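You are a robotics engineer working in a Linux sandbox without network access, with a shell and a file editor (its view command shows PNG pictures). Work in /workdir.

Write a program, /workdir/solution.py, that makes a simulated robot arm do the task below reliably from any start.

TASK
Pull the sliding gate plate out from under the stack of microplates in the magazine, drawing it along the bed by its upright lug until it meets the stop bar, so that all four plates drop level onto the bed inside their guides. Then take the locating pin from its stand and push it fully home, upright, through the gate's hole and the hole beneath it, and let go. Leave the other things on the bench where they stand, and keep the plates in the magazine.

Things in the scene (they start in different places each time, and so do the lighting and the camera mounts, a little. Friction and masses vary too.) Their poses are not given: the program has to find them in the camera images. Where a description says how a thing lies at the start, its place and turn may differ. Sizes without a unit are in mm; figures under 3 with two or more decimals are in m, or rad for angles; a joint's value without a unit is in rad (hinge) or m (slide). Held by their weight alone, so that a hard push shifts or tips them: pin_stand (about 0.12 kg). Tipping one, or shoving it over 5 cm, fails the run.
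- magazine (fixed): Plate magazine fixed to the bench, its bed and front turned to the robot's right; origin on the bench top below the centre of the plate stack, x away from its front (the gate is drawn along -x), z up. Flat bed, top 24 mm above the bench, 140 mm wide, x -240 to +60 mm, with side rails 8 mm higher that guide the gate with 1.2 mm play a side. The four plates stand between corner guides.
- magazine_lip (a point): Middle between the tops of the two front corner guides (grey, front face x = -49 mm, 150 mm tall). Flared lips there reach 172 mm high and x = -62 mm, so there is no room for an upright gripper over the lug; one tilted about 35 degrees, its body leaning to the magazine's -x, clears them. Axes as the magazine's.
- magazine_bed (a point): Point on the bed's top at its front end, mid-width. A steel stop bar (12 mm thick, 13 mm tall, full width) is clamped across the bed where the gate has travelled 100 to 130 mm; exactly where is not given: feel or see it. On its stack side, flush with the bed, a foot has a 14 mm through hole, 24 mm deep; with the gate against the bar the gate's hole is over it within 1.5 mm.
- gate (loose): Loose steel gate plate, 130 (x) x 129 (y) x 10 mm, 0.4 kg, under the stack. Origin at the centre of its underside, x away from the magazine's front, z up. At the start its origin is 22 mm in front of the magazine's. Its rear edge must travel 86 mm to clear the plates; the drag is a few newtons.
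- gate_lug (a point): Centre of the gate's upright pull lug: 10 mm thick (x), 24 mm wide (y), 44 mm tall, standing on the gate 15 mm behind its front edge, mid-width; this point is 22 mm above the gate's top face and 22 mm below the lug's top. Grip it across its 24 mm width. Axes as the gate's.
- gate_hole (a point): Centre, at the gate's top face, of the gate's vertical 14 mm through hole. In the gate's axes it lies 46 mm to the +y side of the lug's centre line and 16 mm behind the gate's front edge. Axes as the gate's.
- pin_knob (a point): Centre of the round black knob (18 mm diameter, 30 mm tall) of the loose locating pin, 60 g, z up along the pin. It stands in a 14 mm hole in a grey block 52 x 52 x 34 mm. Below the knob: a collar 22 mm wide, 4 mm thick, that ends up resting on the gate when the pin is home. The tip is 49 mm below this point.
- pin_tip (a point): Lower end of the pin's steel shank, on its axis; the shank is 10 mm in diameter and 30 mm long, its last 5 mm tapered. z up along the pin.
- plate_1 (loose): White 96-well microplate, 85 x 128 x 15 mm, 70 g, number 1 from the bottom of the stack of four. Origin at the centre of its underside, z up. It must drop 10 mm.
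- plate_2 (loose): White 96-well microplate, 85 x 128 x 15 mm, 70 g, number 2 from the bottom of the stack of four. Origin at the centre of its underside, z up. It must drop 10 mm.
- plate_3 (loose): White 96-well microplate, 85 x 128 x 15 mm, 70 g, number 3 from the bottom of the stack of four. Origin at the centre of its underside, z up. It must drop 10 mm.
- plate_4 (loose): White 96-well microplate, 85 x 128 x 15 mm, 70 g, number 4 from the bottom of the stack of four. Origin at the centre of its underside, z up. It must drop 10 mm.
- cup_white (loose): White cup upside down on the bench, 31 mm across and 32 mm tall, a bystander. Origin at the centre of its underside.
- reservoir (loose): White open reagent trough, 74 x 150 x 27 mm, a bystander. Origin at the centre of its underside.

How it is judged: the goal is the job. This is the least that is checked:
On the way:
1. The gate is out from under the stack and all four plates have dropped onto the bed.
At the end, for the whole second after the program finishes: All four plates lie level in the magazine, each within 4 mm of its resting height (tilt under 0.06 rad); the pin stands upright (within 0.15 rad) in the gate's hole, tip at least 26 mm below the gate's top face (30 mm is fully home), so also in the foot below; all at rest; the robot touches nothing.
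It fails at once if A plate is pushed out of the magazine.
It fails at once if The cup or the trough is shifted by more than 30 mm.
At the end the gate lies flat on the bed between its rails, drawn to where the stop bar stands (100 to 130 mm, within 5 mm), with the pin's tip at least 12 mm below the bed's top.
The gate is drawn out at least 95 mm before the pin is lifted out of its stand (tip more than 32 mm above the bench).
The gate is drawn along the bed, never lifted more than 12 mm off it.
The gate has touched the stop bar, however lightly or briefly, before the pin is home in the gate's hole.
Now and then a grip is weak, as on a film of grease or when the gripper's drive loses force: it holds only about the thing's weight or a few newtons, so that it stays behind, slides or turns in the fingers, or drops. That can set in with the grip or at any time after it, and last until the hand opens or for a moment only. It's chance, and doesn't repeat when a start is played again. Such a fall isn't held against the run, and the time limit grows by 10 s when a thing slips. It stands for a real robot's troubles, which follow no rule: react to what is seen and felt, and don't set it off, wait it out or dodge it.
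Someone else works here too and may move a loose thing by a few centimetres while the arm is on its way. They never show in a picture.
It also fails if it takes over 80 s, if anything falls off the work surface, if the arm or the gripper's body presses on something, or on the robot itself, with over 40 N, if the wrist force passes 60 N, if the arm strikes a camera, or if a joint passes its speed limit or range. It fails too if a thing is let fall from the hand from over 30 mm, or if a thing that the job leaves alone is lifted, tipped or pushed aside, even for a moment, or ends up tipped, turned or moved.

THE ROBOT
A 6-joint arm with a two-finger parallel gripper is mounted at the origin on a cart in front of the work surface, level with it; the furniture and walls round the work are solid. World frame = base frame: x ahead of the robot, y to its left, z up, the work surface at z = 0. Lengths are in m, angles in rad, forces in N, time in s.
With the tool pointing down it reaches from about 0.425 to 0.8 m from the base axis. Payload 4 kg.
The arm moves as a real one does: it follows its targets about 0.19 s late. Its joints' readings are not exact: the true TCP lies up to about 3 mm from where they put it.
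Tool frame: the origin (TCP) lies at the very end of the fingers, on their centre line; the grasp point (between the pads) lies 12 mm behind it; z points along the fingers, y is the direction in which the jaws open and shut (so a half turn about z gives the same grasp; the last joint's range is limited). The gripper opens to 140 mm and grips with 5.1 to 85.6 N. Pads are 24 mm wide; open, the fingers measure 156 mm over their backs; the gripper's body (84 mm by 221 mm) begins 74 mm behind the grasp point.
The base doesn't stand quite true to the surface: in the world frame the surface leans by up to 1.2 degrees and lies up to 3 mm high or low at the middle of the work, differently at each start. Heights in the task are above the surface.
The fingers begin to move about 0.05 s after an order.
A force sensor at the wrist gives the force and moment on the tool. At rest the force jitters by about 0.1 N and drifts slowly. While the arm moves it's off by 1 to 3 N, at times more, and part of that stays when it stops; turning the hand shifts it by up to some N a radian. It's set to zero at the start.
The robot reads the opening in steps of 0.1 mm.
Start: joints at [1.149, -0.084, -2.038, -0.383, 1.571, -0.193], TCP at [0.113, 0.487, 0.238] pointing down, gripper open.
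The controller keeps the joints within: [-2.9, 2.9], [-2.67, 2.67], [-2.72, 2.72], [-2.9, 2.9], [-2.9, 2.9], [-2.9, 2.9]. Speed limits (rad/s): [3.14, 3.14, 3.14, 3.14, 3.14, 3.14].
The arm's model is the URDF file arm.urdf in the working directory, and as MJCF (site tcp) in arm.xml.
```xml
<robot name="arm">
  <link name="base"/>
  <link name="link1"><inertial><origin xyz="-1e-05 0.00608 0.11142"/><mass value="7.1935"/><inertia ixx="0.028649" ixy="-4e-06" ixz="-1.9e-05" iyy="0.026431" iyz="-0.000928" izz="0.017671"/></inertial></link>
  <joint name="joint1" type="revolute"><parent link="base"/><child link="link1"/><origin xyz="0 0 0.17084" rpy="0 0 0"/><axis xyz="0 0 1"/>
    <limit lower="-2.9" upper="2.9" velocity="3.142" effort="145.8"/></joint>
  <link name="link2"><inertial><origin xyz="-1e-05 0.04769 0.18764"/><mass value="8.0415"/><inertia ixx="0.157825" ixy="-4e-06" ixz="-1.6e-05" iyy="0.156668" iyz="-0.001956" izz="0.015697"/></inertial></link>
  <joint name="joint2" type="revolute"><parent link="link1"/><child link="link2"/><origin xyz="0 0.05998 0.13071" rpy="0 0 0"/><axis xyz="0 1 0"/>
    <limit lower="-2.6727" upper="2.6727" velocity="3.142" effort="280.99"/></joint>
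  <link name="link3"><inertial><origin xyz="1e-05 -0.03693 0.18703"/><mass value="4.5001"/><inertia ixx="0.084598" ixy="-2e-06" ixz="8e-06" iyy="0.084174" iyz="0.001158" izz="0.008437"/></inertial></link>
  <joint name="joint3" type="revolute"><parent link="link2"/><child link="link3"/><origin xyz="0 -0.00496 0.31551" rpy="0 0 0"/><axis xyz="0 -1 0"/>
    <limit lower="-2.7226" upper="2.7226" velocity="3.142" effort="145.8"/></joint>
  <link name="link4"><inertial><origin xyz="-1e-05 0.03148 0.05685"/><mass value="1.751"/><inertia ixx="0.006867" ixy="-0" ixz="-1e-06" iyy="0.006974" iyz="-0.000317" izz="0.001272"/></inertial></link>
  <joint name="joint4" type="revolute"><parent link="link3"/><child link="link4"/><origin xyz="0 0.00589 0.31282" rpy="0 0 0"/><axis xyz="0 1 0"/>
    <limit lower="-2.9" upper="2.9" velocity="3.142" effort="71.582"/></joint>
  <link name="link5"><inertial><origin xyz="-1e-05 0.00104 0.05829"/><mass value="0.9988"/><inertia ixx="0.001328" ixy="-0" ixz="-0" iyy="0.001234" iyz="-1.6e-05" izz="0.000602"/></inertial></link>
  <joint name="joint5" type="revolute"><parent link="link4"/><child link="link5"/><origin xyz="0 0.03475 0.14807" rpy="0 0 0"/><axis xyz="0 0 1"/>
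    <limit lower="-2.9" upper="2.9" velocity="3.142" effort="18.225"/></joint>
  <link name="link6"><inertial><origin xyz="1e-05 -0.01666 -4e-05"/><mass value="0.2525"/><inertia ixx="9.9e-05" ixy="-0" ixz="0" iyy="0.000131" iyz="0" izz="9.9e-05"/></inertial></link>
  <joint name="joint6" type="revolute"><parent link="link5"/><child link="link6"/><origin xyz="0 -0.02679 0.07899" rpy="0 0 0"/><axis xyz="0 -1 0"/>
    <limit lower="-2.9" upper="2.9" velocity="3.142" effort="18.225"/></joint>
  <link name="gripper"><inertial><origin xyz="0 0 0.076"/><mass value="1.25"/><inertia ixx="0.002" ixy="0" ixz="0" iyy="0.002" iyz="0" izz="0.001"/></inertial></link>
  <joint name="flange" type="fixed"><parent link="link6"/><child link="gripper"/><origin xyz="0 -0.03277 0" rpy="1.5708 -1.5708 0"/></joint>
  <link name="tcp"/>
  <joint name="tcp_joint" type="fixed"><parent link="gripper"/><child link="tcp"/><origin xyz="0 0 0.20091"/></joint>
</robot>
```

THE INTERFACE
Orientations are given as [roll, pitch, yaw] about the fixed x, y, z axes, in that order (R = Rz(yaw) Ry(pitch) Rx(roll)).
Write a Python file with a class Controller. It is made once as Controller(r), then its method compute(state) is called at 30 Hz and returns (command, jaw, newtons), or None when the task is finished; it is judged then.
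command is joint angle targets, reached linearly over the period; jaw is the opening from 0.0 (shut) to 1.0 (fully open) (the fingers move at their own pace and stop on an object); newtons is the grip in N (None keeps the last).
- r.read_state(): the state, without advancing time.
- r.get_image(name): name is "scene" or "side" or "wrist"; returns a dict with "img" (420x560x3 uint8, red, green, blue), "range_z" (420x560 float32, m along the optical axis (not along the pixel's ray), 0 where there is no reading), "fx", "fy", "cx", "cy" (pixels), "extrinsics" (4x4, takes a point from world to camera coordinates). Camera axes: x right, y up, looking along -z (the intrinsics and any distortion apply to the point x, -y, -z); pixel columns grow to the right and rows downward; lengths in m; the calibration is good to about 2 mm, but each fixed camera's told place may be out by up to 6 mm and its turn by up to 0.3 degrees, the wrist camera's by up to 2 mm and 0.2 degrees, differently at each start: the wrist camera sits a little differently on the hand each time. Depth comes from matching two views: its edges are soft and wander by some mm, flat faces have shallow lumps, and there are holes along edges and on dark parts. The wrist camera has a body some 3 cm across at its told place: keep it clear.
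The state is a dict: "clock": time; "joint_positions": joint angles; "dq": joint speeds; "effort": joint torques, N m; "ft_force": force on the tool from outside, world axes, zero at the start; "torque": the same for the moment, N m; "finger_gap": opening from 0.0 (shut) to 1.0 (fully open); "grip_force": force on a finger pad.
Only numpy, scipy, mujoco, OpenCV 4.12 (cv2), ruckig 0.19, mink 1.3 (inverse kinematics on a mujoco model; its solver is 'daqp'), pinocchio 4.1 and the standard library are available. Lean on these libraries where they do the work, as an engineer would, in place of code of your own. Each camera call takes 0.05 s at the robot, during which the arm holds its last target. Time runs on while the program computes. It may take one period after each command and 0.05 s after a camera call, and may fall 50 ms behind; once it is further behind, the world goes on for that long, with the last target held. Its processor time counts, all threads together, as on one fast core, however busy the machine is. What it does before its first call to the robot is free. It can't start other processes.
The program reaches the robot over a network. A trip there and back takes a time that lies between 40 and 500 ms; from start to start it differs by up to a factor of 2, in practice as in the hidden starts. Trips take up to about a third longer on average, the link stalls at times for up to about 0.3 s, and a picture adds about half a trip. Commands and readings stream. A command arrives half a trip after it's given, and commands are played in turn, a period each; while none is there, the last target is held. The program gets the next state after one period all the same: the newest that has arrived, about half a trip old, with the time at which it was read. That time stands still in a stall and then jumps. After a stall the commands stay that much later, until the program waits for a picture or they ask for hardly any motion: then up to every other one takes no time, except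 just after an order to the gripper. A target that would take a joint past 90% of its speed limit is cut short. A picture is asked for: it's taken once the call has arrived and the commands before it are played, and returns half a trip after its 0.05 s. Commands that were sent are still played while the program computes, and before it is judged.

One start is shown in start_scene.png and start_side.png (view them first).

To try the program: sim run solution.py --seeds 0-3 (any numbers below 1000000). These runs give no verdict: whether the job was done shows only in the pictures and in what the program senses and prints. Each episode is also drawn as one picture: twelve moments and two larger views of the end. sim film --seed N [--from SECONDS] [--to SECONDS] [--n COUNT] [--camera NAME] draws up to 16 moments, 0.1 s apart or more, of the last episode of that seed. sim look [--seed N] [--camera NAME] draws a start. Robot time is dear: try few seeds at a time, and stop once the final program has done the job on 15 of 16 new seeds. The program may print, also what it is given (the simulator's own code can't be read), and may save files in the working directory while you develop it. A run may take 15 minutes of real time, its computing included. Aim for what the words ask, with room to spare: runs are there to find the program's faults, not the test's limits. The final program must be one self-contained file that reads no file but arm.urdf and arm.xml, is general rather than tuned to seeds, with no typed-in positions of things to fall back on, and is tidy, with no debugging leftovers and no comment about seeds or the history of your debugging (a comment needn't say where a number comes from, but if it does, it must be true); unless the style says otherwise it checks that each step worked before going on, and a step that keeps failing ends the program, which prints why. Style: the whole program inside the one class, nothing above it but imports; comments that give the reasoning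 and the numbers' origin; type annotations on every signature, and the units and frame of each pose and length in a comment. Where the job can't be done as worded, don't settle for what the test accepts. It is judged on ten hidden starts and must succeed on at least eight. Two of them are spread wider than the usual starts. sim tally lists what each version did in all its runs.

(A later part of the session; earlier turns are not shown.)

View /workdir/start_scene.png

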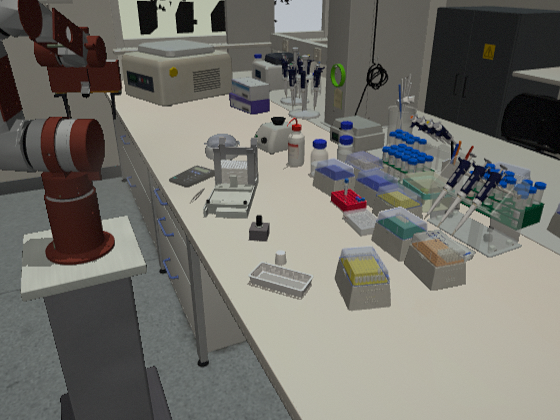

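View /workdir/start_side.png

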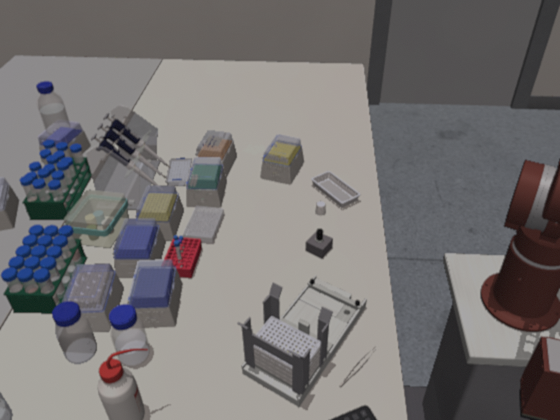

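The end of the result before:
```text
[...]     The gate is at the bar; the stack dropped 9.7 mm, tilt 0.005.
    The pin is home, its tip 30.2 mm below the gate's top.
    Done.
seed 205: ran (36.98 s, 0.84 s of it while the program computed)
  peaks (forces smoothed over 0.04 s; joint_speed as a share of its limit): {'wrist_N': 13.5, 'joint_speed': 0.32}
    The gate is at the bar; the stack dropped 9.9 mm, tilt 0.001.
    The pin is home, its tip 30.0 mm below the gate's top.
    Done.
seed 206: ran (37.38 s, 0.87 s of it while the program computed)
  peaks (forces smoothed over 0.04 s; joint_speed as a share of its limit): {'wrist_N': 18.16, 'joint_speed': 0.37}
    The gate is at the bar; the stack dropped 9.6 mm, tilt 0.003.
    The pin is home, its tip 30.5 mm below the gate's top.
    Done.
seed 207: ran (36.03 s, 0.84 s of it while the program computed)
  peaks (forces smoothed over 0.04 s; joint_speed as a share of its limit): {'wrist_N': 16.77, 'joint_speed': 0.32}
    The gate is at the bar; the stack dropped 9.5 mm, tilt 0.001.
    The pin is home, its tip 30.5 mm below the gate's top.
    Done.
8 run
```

```bash
cd /workdir; sim run solution.py --seeds 208-215 | grep -v -e printed -e drawn; python3 - <<'E'
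import cv2,glob,numpy as np
for n,r in enumerate((range(200,208),range(208,216))):
    t=[]
    for s in r:
        I=cv2.imread(glob.glob('pics/film_*_%d.png'%s)[0]);first=cv2.resize(I[:225,:300][60:225,60:280],(300,225));last=cv2.resize(I[450:675,900:][60:225,60:280],(300,225))
        x=np.hstack([np.vstack([first,last]),I[675:1125,100:500],I[675:1125,750:1150]]);cv2.putText(x,str(s),(5,25),0,.8,(0,255,255),2);t.append(x)
    cv2.imwrite('pics/end%d.png'%n,np.vstack([np.hstack(t[i:i+2]) for i in range(0,8,2)]))
E
```

View /workdir/pics/end0.png

View /workdir/pics/end1.png

```text
seed 208: ran (36.23 s, 0.87 s of it while the program computed)
  peaks (forces smoothed over 0.04 s; joint_speed as a share of its limit): {'wrist_N': 17.99, 'joint_speed': 0.32}
    The gate is at the bar; the stack dropped 9.7 mm, tilt 0.003.
    The pin is home, its tip 30.0 mm below the gate's top.
    Done.
seed 209: ran (37.6 s, 0.81 s of it while the program computed)
  peaks (forces smoothed over 0.04 s; joint_speed as a share of its limit): {'wrist_N': 17.94, 'joint_speed': 0.59}
    The gate is at the bar; the stack dropped 9.4 mm, tilt 0.007.
    The pin is home, its tip 30.2 mm below the gate's top.
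    Done.
seed 210: ran (41.4 s, 1.18 s of it while the program computed)
  peaks (forces smoothed over 0.04 s; joint_speed as a share of its limit): {'wrist_N': 12.32, 'joint_speed': 0.32}
    The gate is at the bar; the stack dropped 9.5 mm, tilt 0.001.
    The pin slipped out of the fingers.
    The pin is home, its tip 30.0 mm below the gate's top.
    Done.
seed 211: ran (34.82 s, 0.8 s of it while the program computed)
  peaks (forces smoothed over 0.04 s; joint_speed as a share of its limit): {'wrist_N': 21.19, 'joint_speed': 0.32}
    The gate is at the bar; the stack dropped 9.7 mm, tilt 0.003.
    The pin is home, its tip 30.4 mm below the gate's top.
    Done.
seed 212: ran (35.88 s, 0.83 s of it while the program computed)
  peaks (forces smoothed over 0.04 s; joint_speed as a share of its limit): {'wrist_N': 12.29, 'joint_speed': 0.32}
    The gate is at the bar; the stack dropped 9.6 mm, tilt 0.001.
    The pin is home, its tip 30.3 mm below the gate's top.
    Done.
seed 213: ran (37.94 s, 0.82 s of it while the program computed)
  peaks (forces smoothed over 0.04 s; joint_speed as a share of its limit): {'wrist_N': 19.99, 'joint_speed': 0.32}
    The gate is at the bar; the stack dropped 9.6 mm, tilt 0.001.
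    The pin is home, its tip 30.3 mm below the gate's top.
    Done.
seed 214: ran (42.09 s, 1.12 s of it while the program computed)
  peaks (forces smoothed over 0.04 s; joint_speed as a share of its limit): {'wrist_N': 12.13, 'joint_speed': 0.33}
    The gate is at the bar; the stack dropped 9.9 mm, tilt 0.003.
    The pin slipped out of the fingers.
    The pin is home, its tip 30.6 mm below the gate's top.
    Done.
seed 215: ran (35.27 s, 0.82 s of it while the program computed)
  peaks (forces smoothed over 0.04 s; joint_speed as a share of its limit): {'wrist_N': 12.98, 'joint_speed': 0.33}
    The gate is at the bar; the stack dropped 9.9 mm, tilt 0.003.
    The pin is home, its tip 30.4 mm below the gate's top.
    Done.
8 run
```

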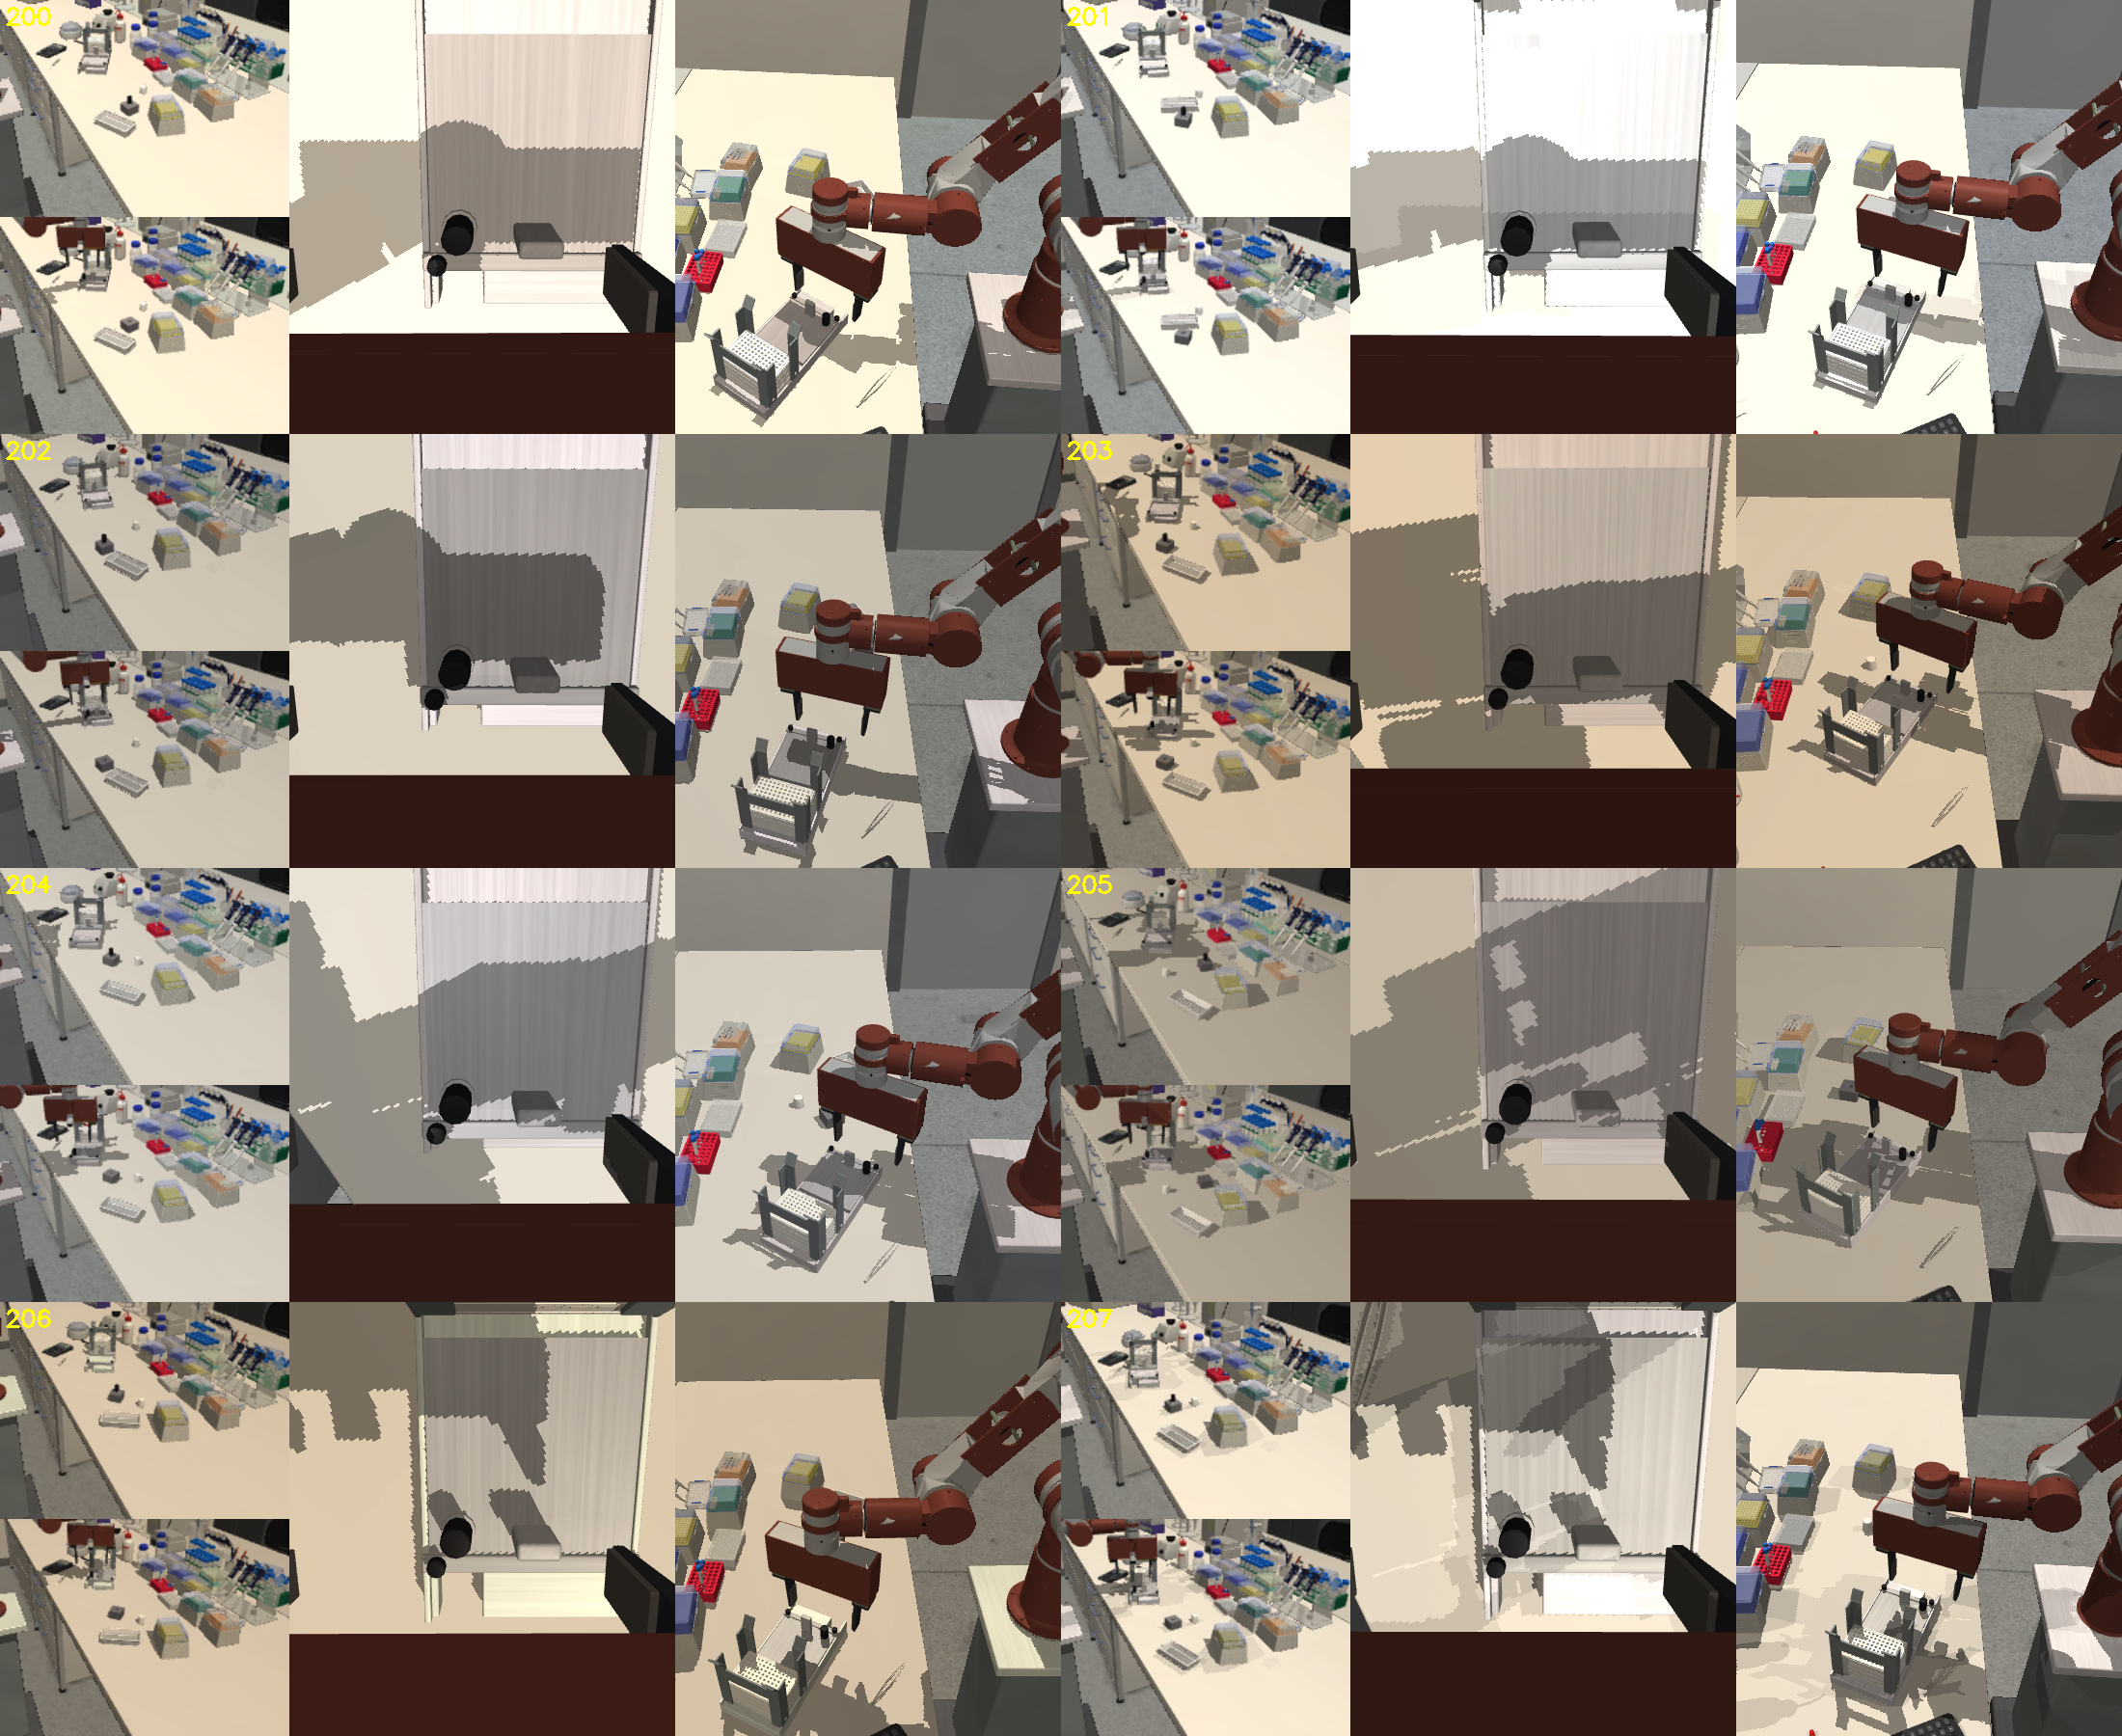

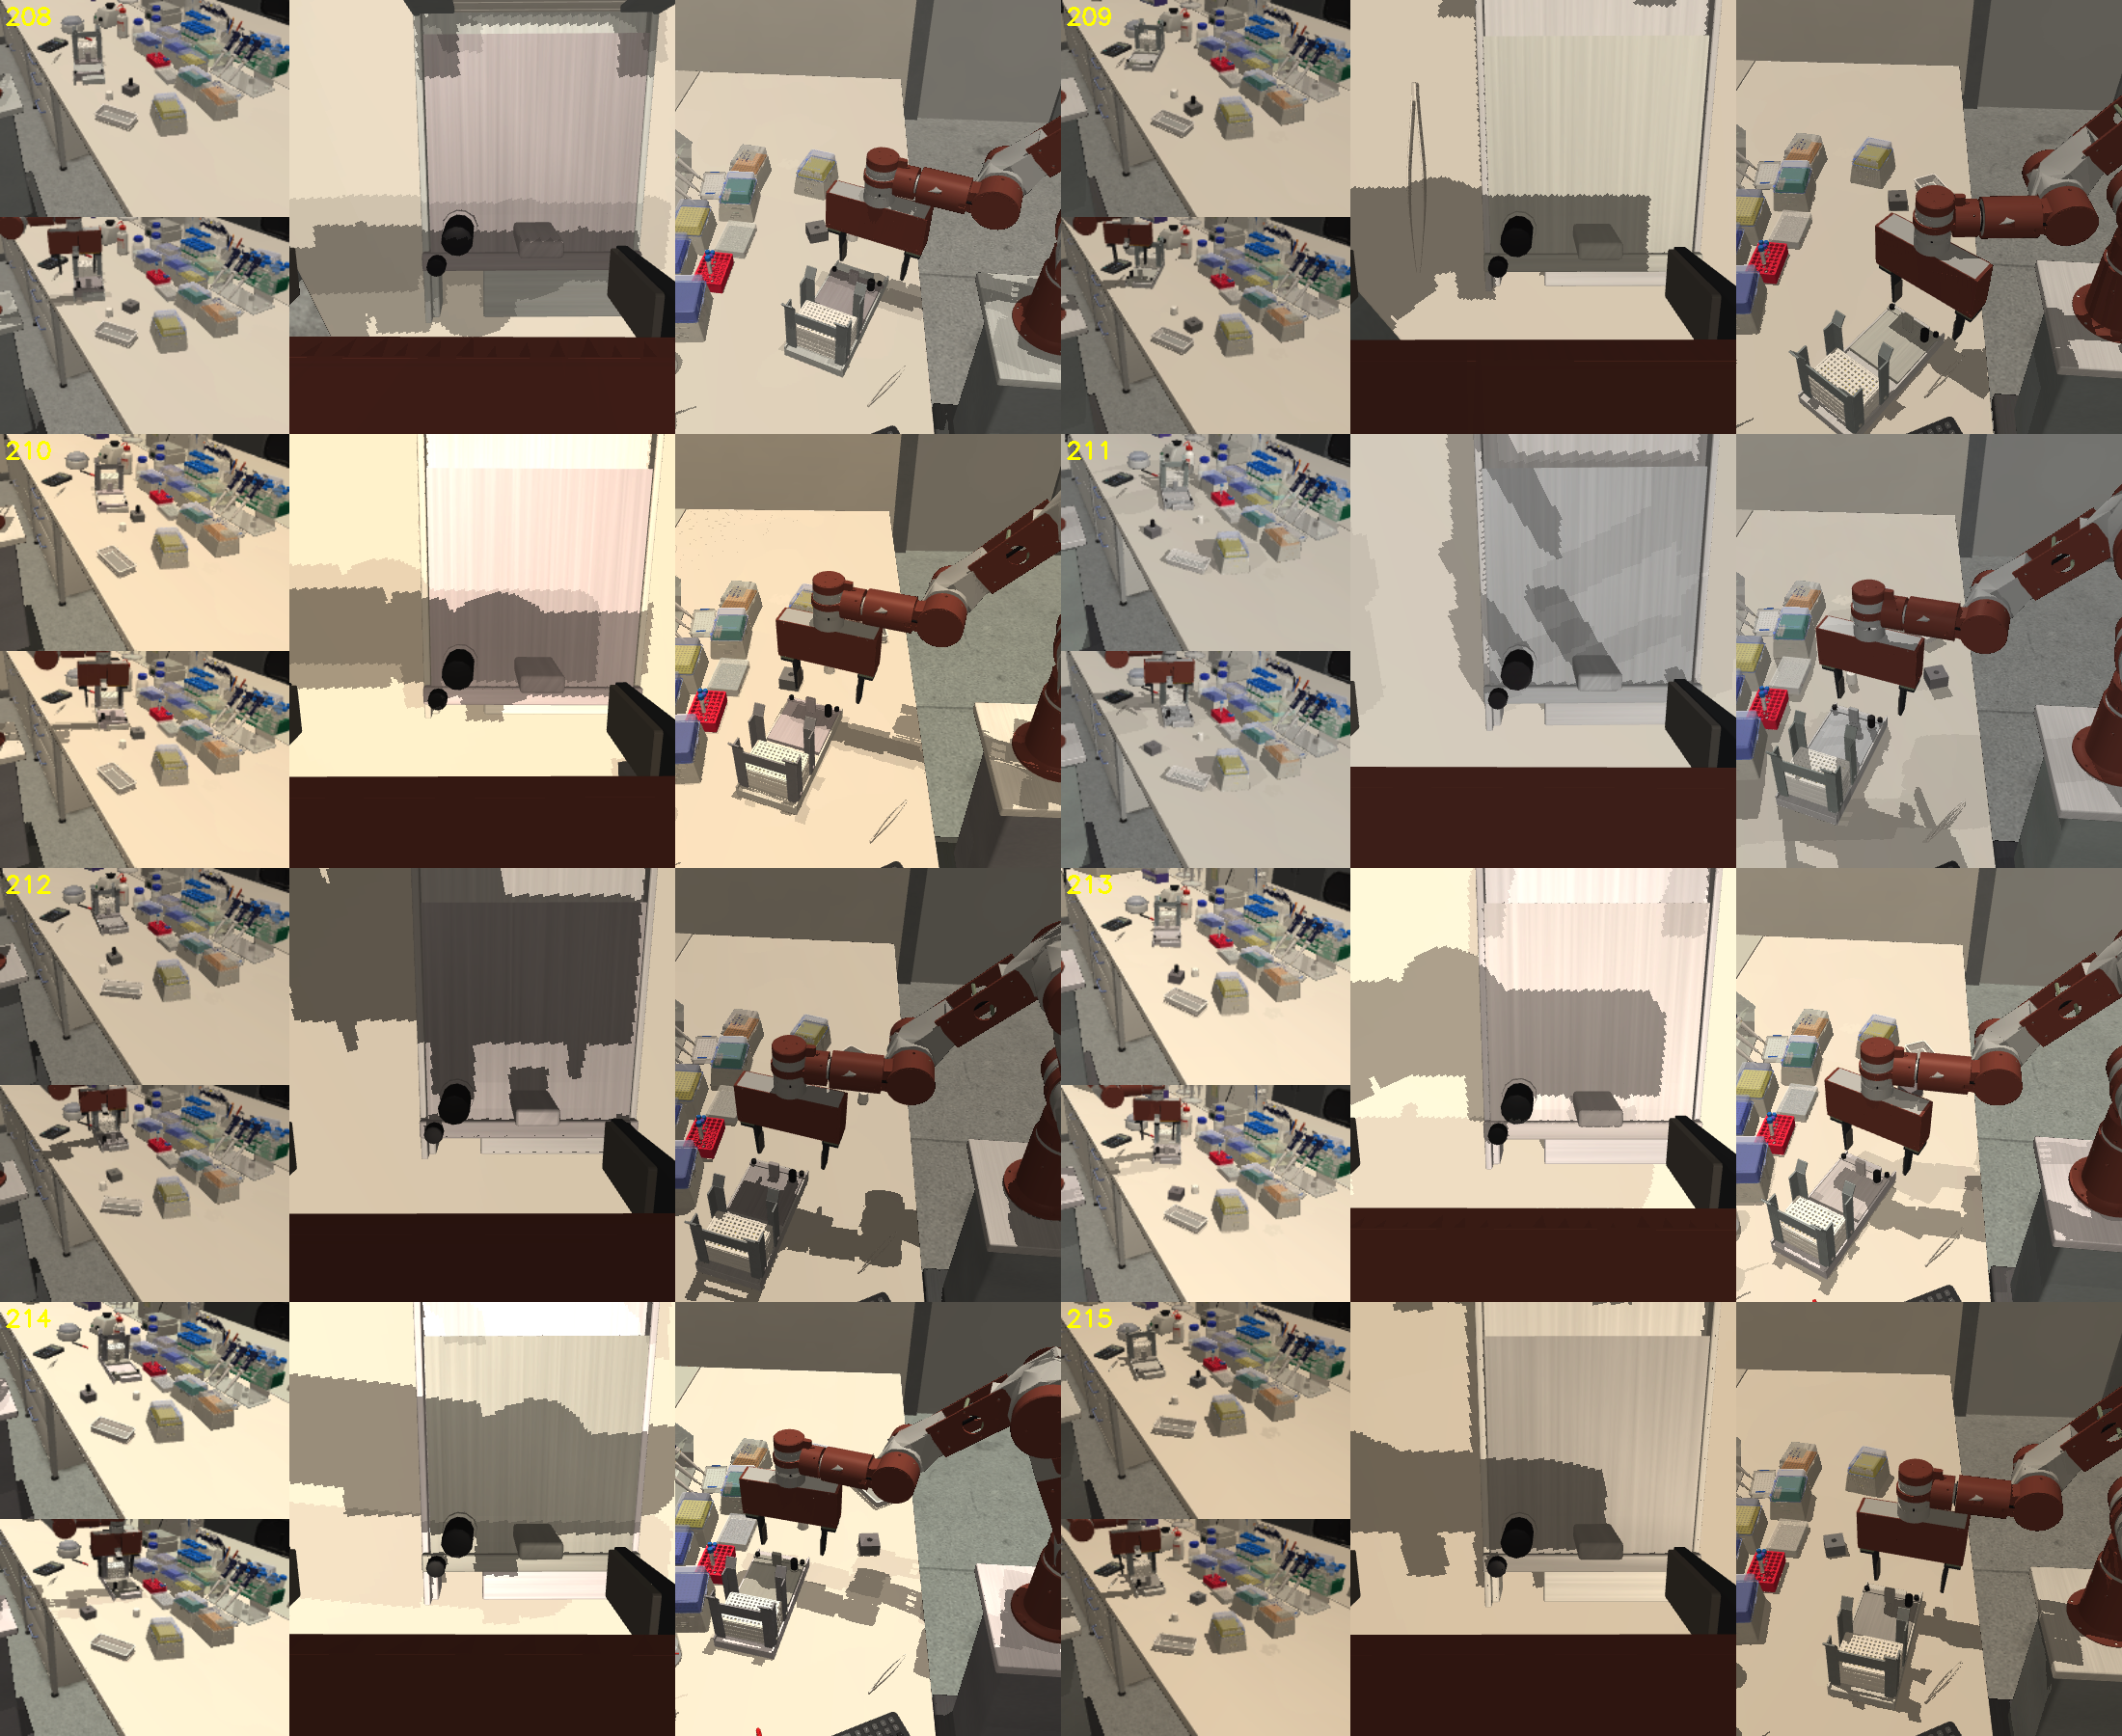

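```bash
cd /workdir; sim film --seed 210 --from 19 --to 26.5 --n 16 --camera wrist; sim tally | tail -30; rm -rf data dev/__pycache__ __pycache__; ls
```

```text
picture: /workdir/pics/part_0_210.png
versions 1-2: 9 runs
version 3, dev/v1.py: 2 runs, on seeds 0-1; peak wrist force 48 N, highest fall 1 mm, largest shift of a thing to be left alone 1 mm
version 4, dev/t.py: 4 runs, on seeds 0-3; peak wrist force 17 N, highest fall 1 mm, largest shift of a thing to be left alone 0 mm
version 5, dev/t.py: 4 runs, on seeds 4-7; peak wrist force 18 N, highest fall 67 mm, largest shift of a thing to be left alone 0 mm
version 6, dev/t.py: 4 runs, on seeds 4-7; peak wrist force 18 N, highest fall 68 mm, largest shift of a thing to be left alone 0 mm
version 7, dev/t.py: 4 runs, on seeds 4,6,8-9; peak wrist force 17 N, highest fall 72 mm, largest shift of a thing to be left alone 1 mm
version 8, dev/t.py: 4 runs, on seeds 4,10-12; peak wrist force 22 N, highest fall 68 mm, largest shift of a thing to be left alone 0 mm
version 9, dev/t.py: 8 runs, on seeds 12-19; peak wrist force 20 N, highest fall 2 mm, largest shift of a thing to be left alone 0 mm
version 10, dev/t.py: 2 runs, on seeds 20-21; peak wrist force 20 N, highest fall 77 mm, largest shift of a thing to be left alone 0 mm
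version 11, solution.py: 16 runs, on seeds 100-115; peak wrist force 20 N, highest fall 2 mm, largest shift of a thing to be left alone 0 mm
version 12, dev/t.py: 2 runs, on seeds 106,112; peak wrist force 17 N, highest fall 1 mm, largest shift of a thing to be left alone 0 mm
version 13, dev/t.py: 2 runs, on seeds 106,112; peak wrist force 18 N, highest fall 1 mm, largest shift of a thing to be left alone 0 mm
version 14, solution.py as it stands: 16 runs, on seeds 200-215; peak wrist force 21 N, highest fall 35 mm, largest shift of a thing to be left alone 1 mm
arm.urdf
arm.xml
dev
pics
solution.py
start_scene.png
start_side.png
```

```bash
cd /workdir; sim film --seed 200 --from 21 --to 28.5 --n 16 --camera wrist; sim film --seed 214 --from 20 --to 27.5 --n 16 --camera wrist
```

View /workdir/pics/part_0_210.png

```text
picture: /workdir/pics/part_1_200.png
picture: /workdir/pics/part_2_214.png
```

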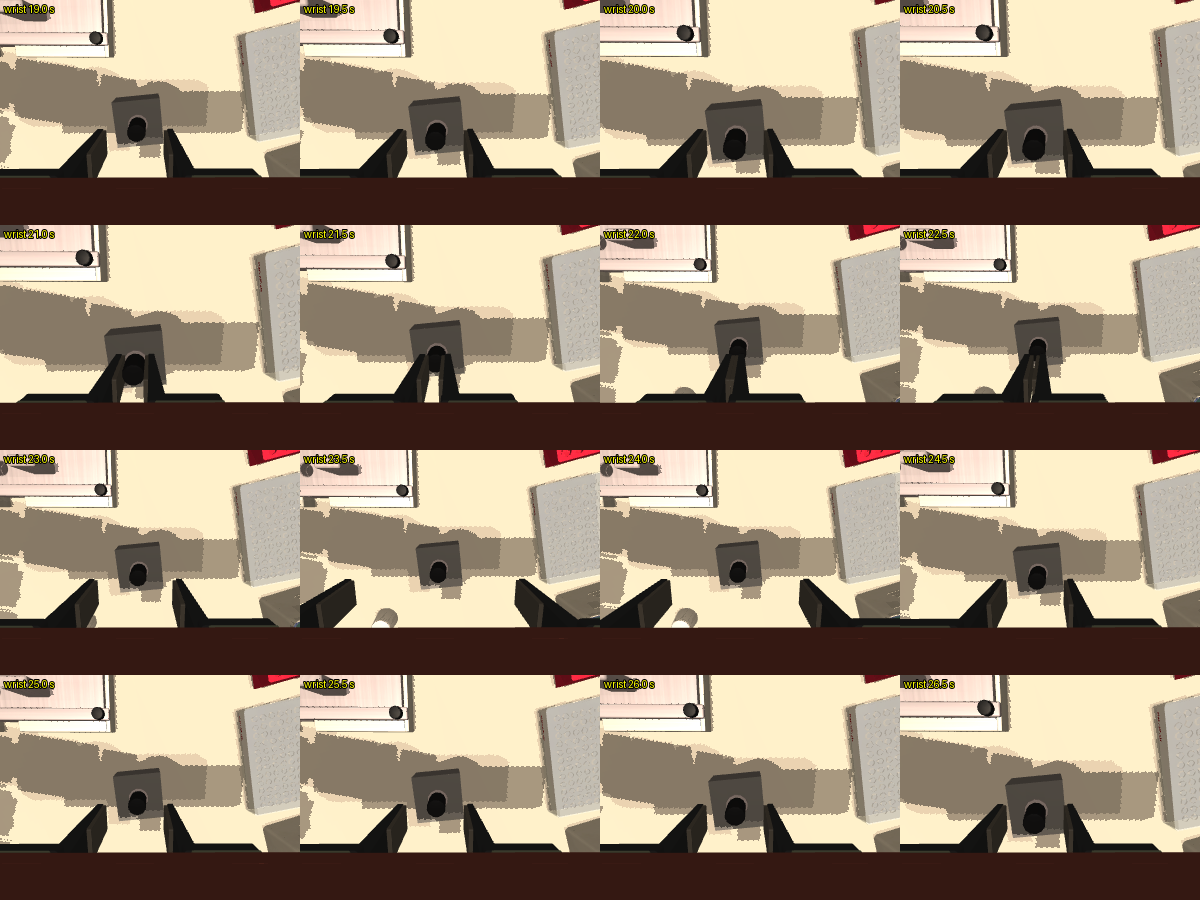

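View /workdir/pics/part_1_200.png

View /workdir/pics/part_2_214.png

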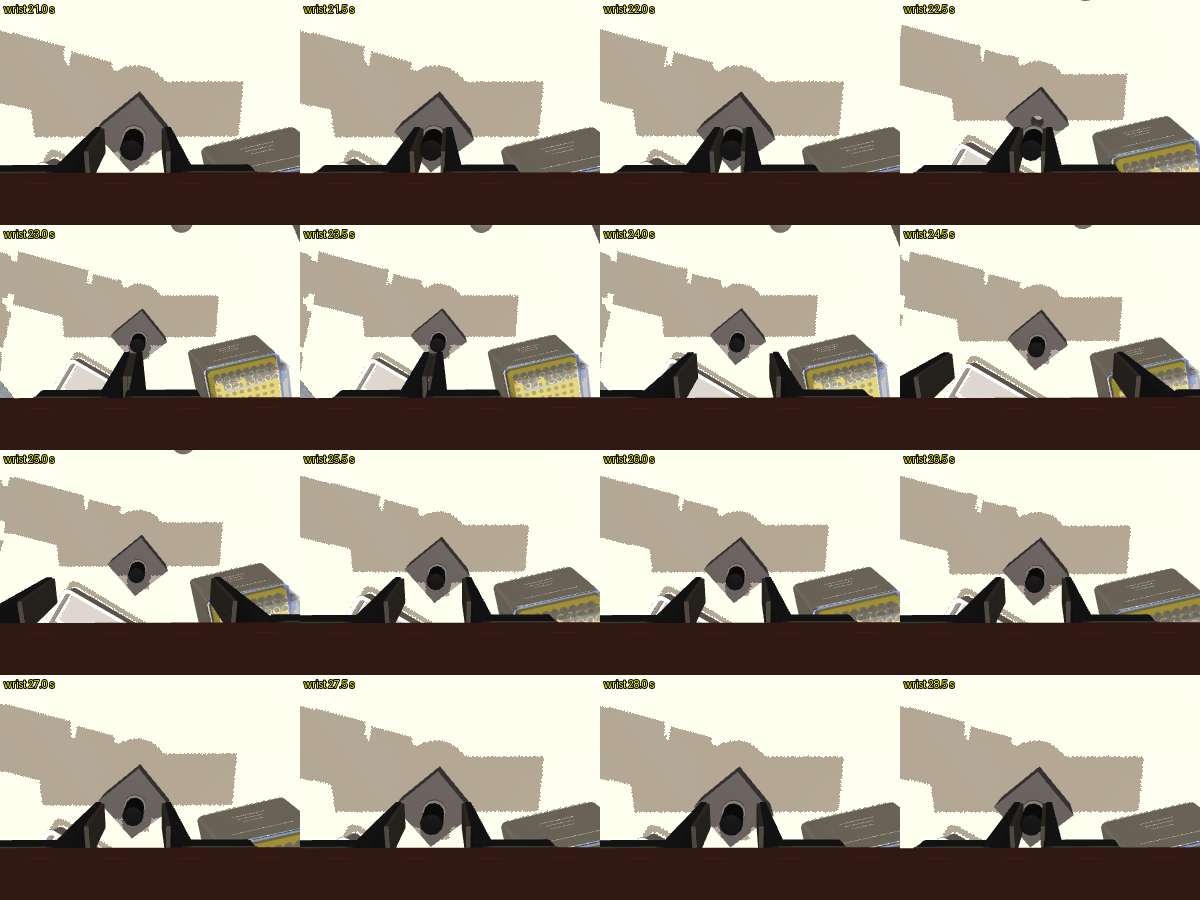

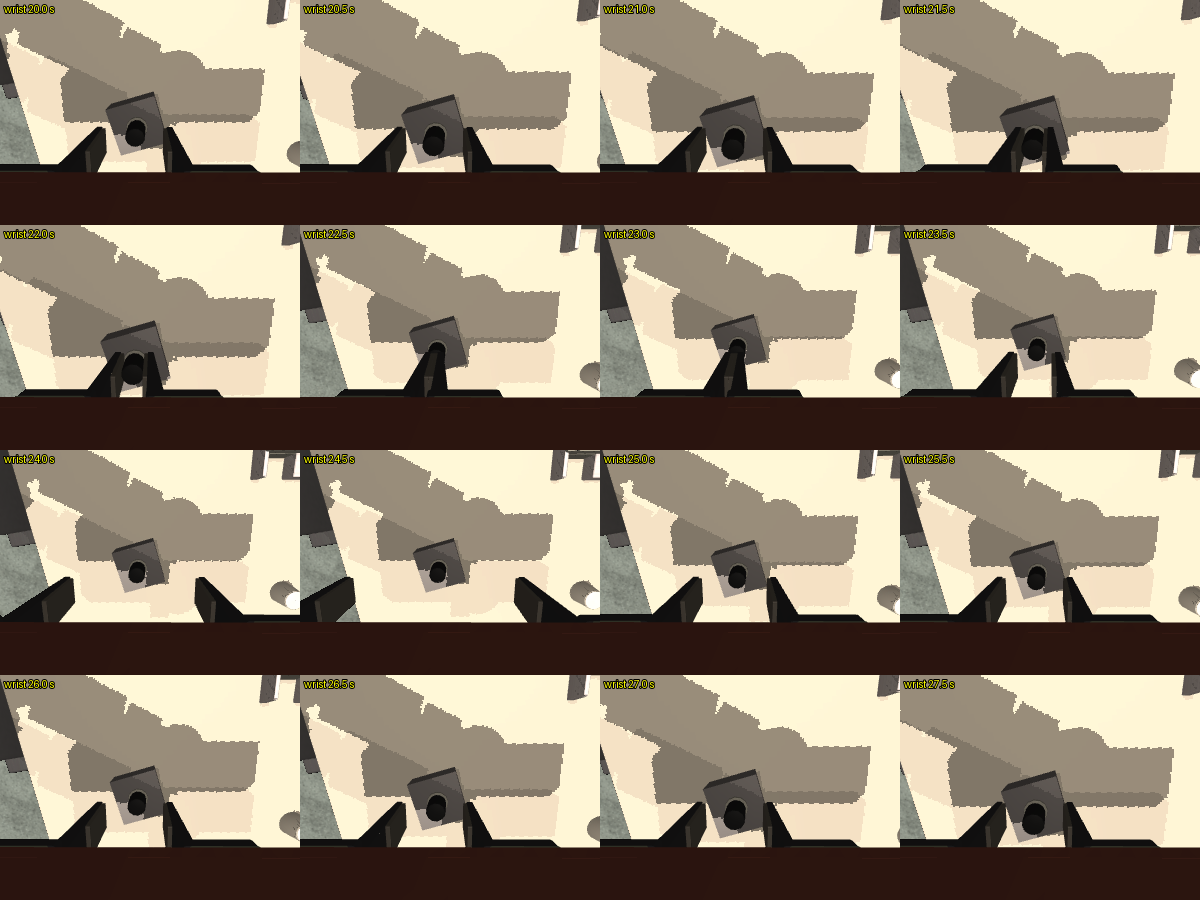

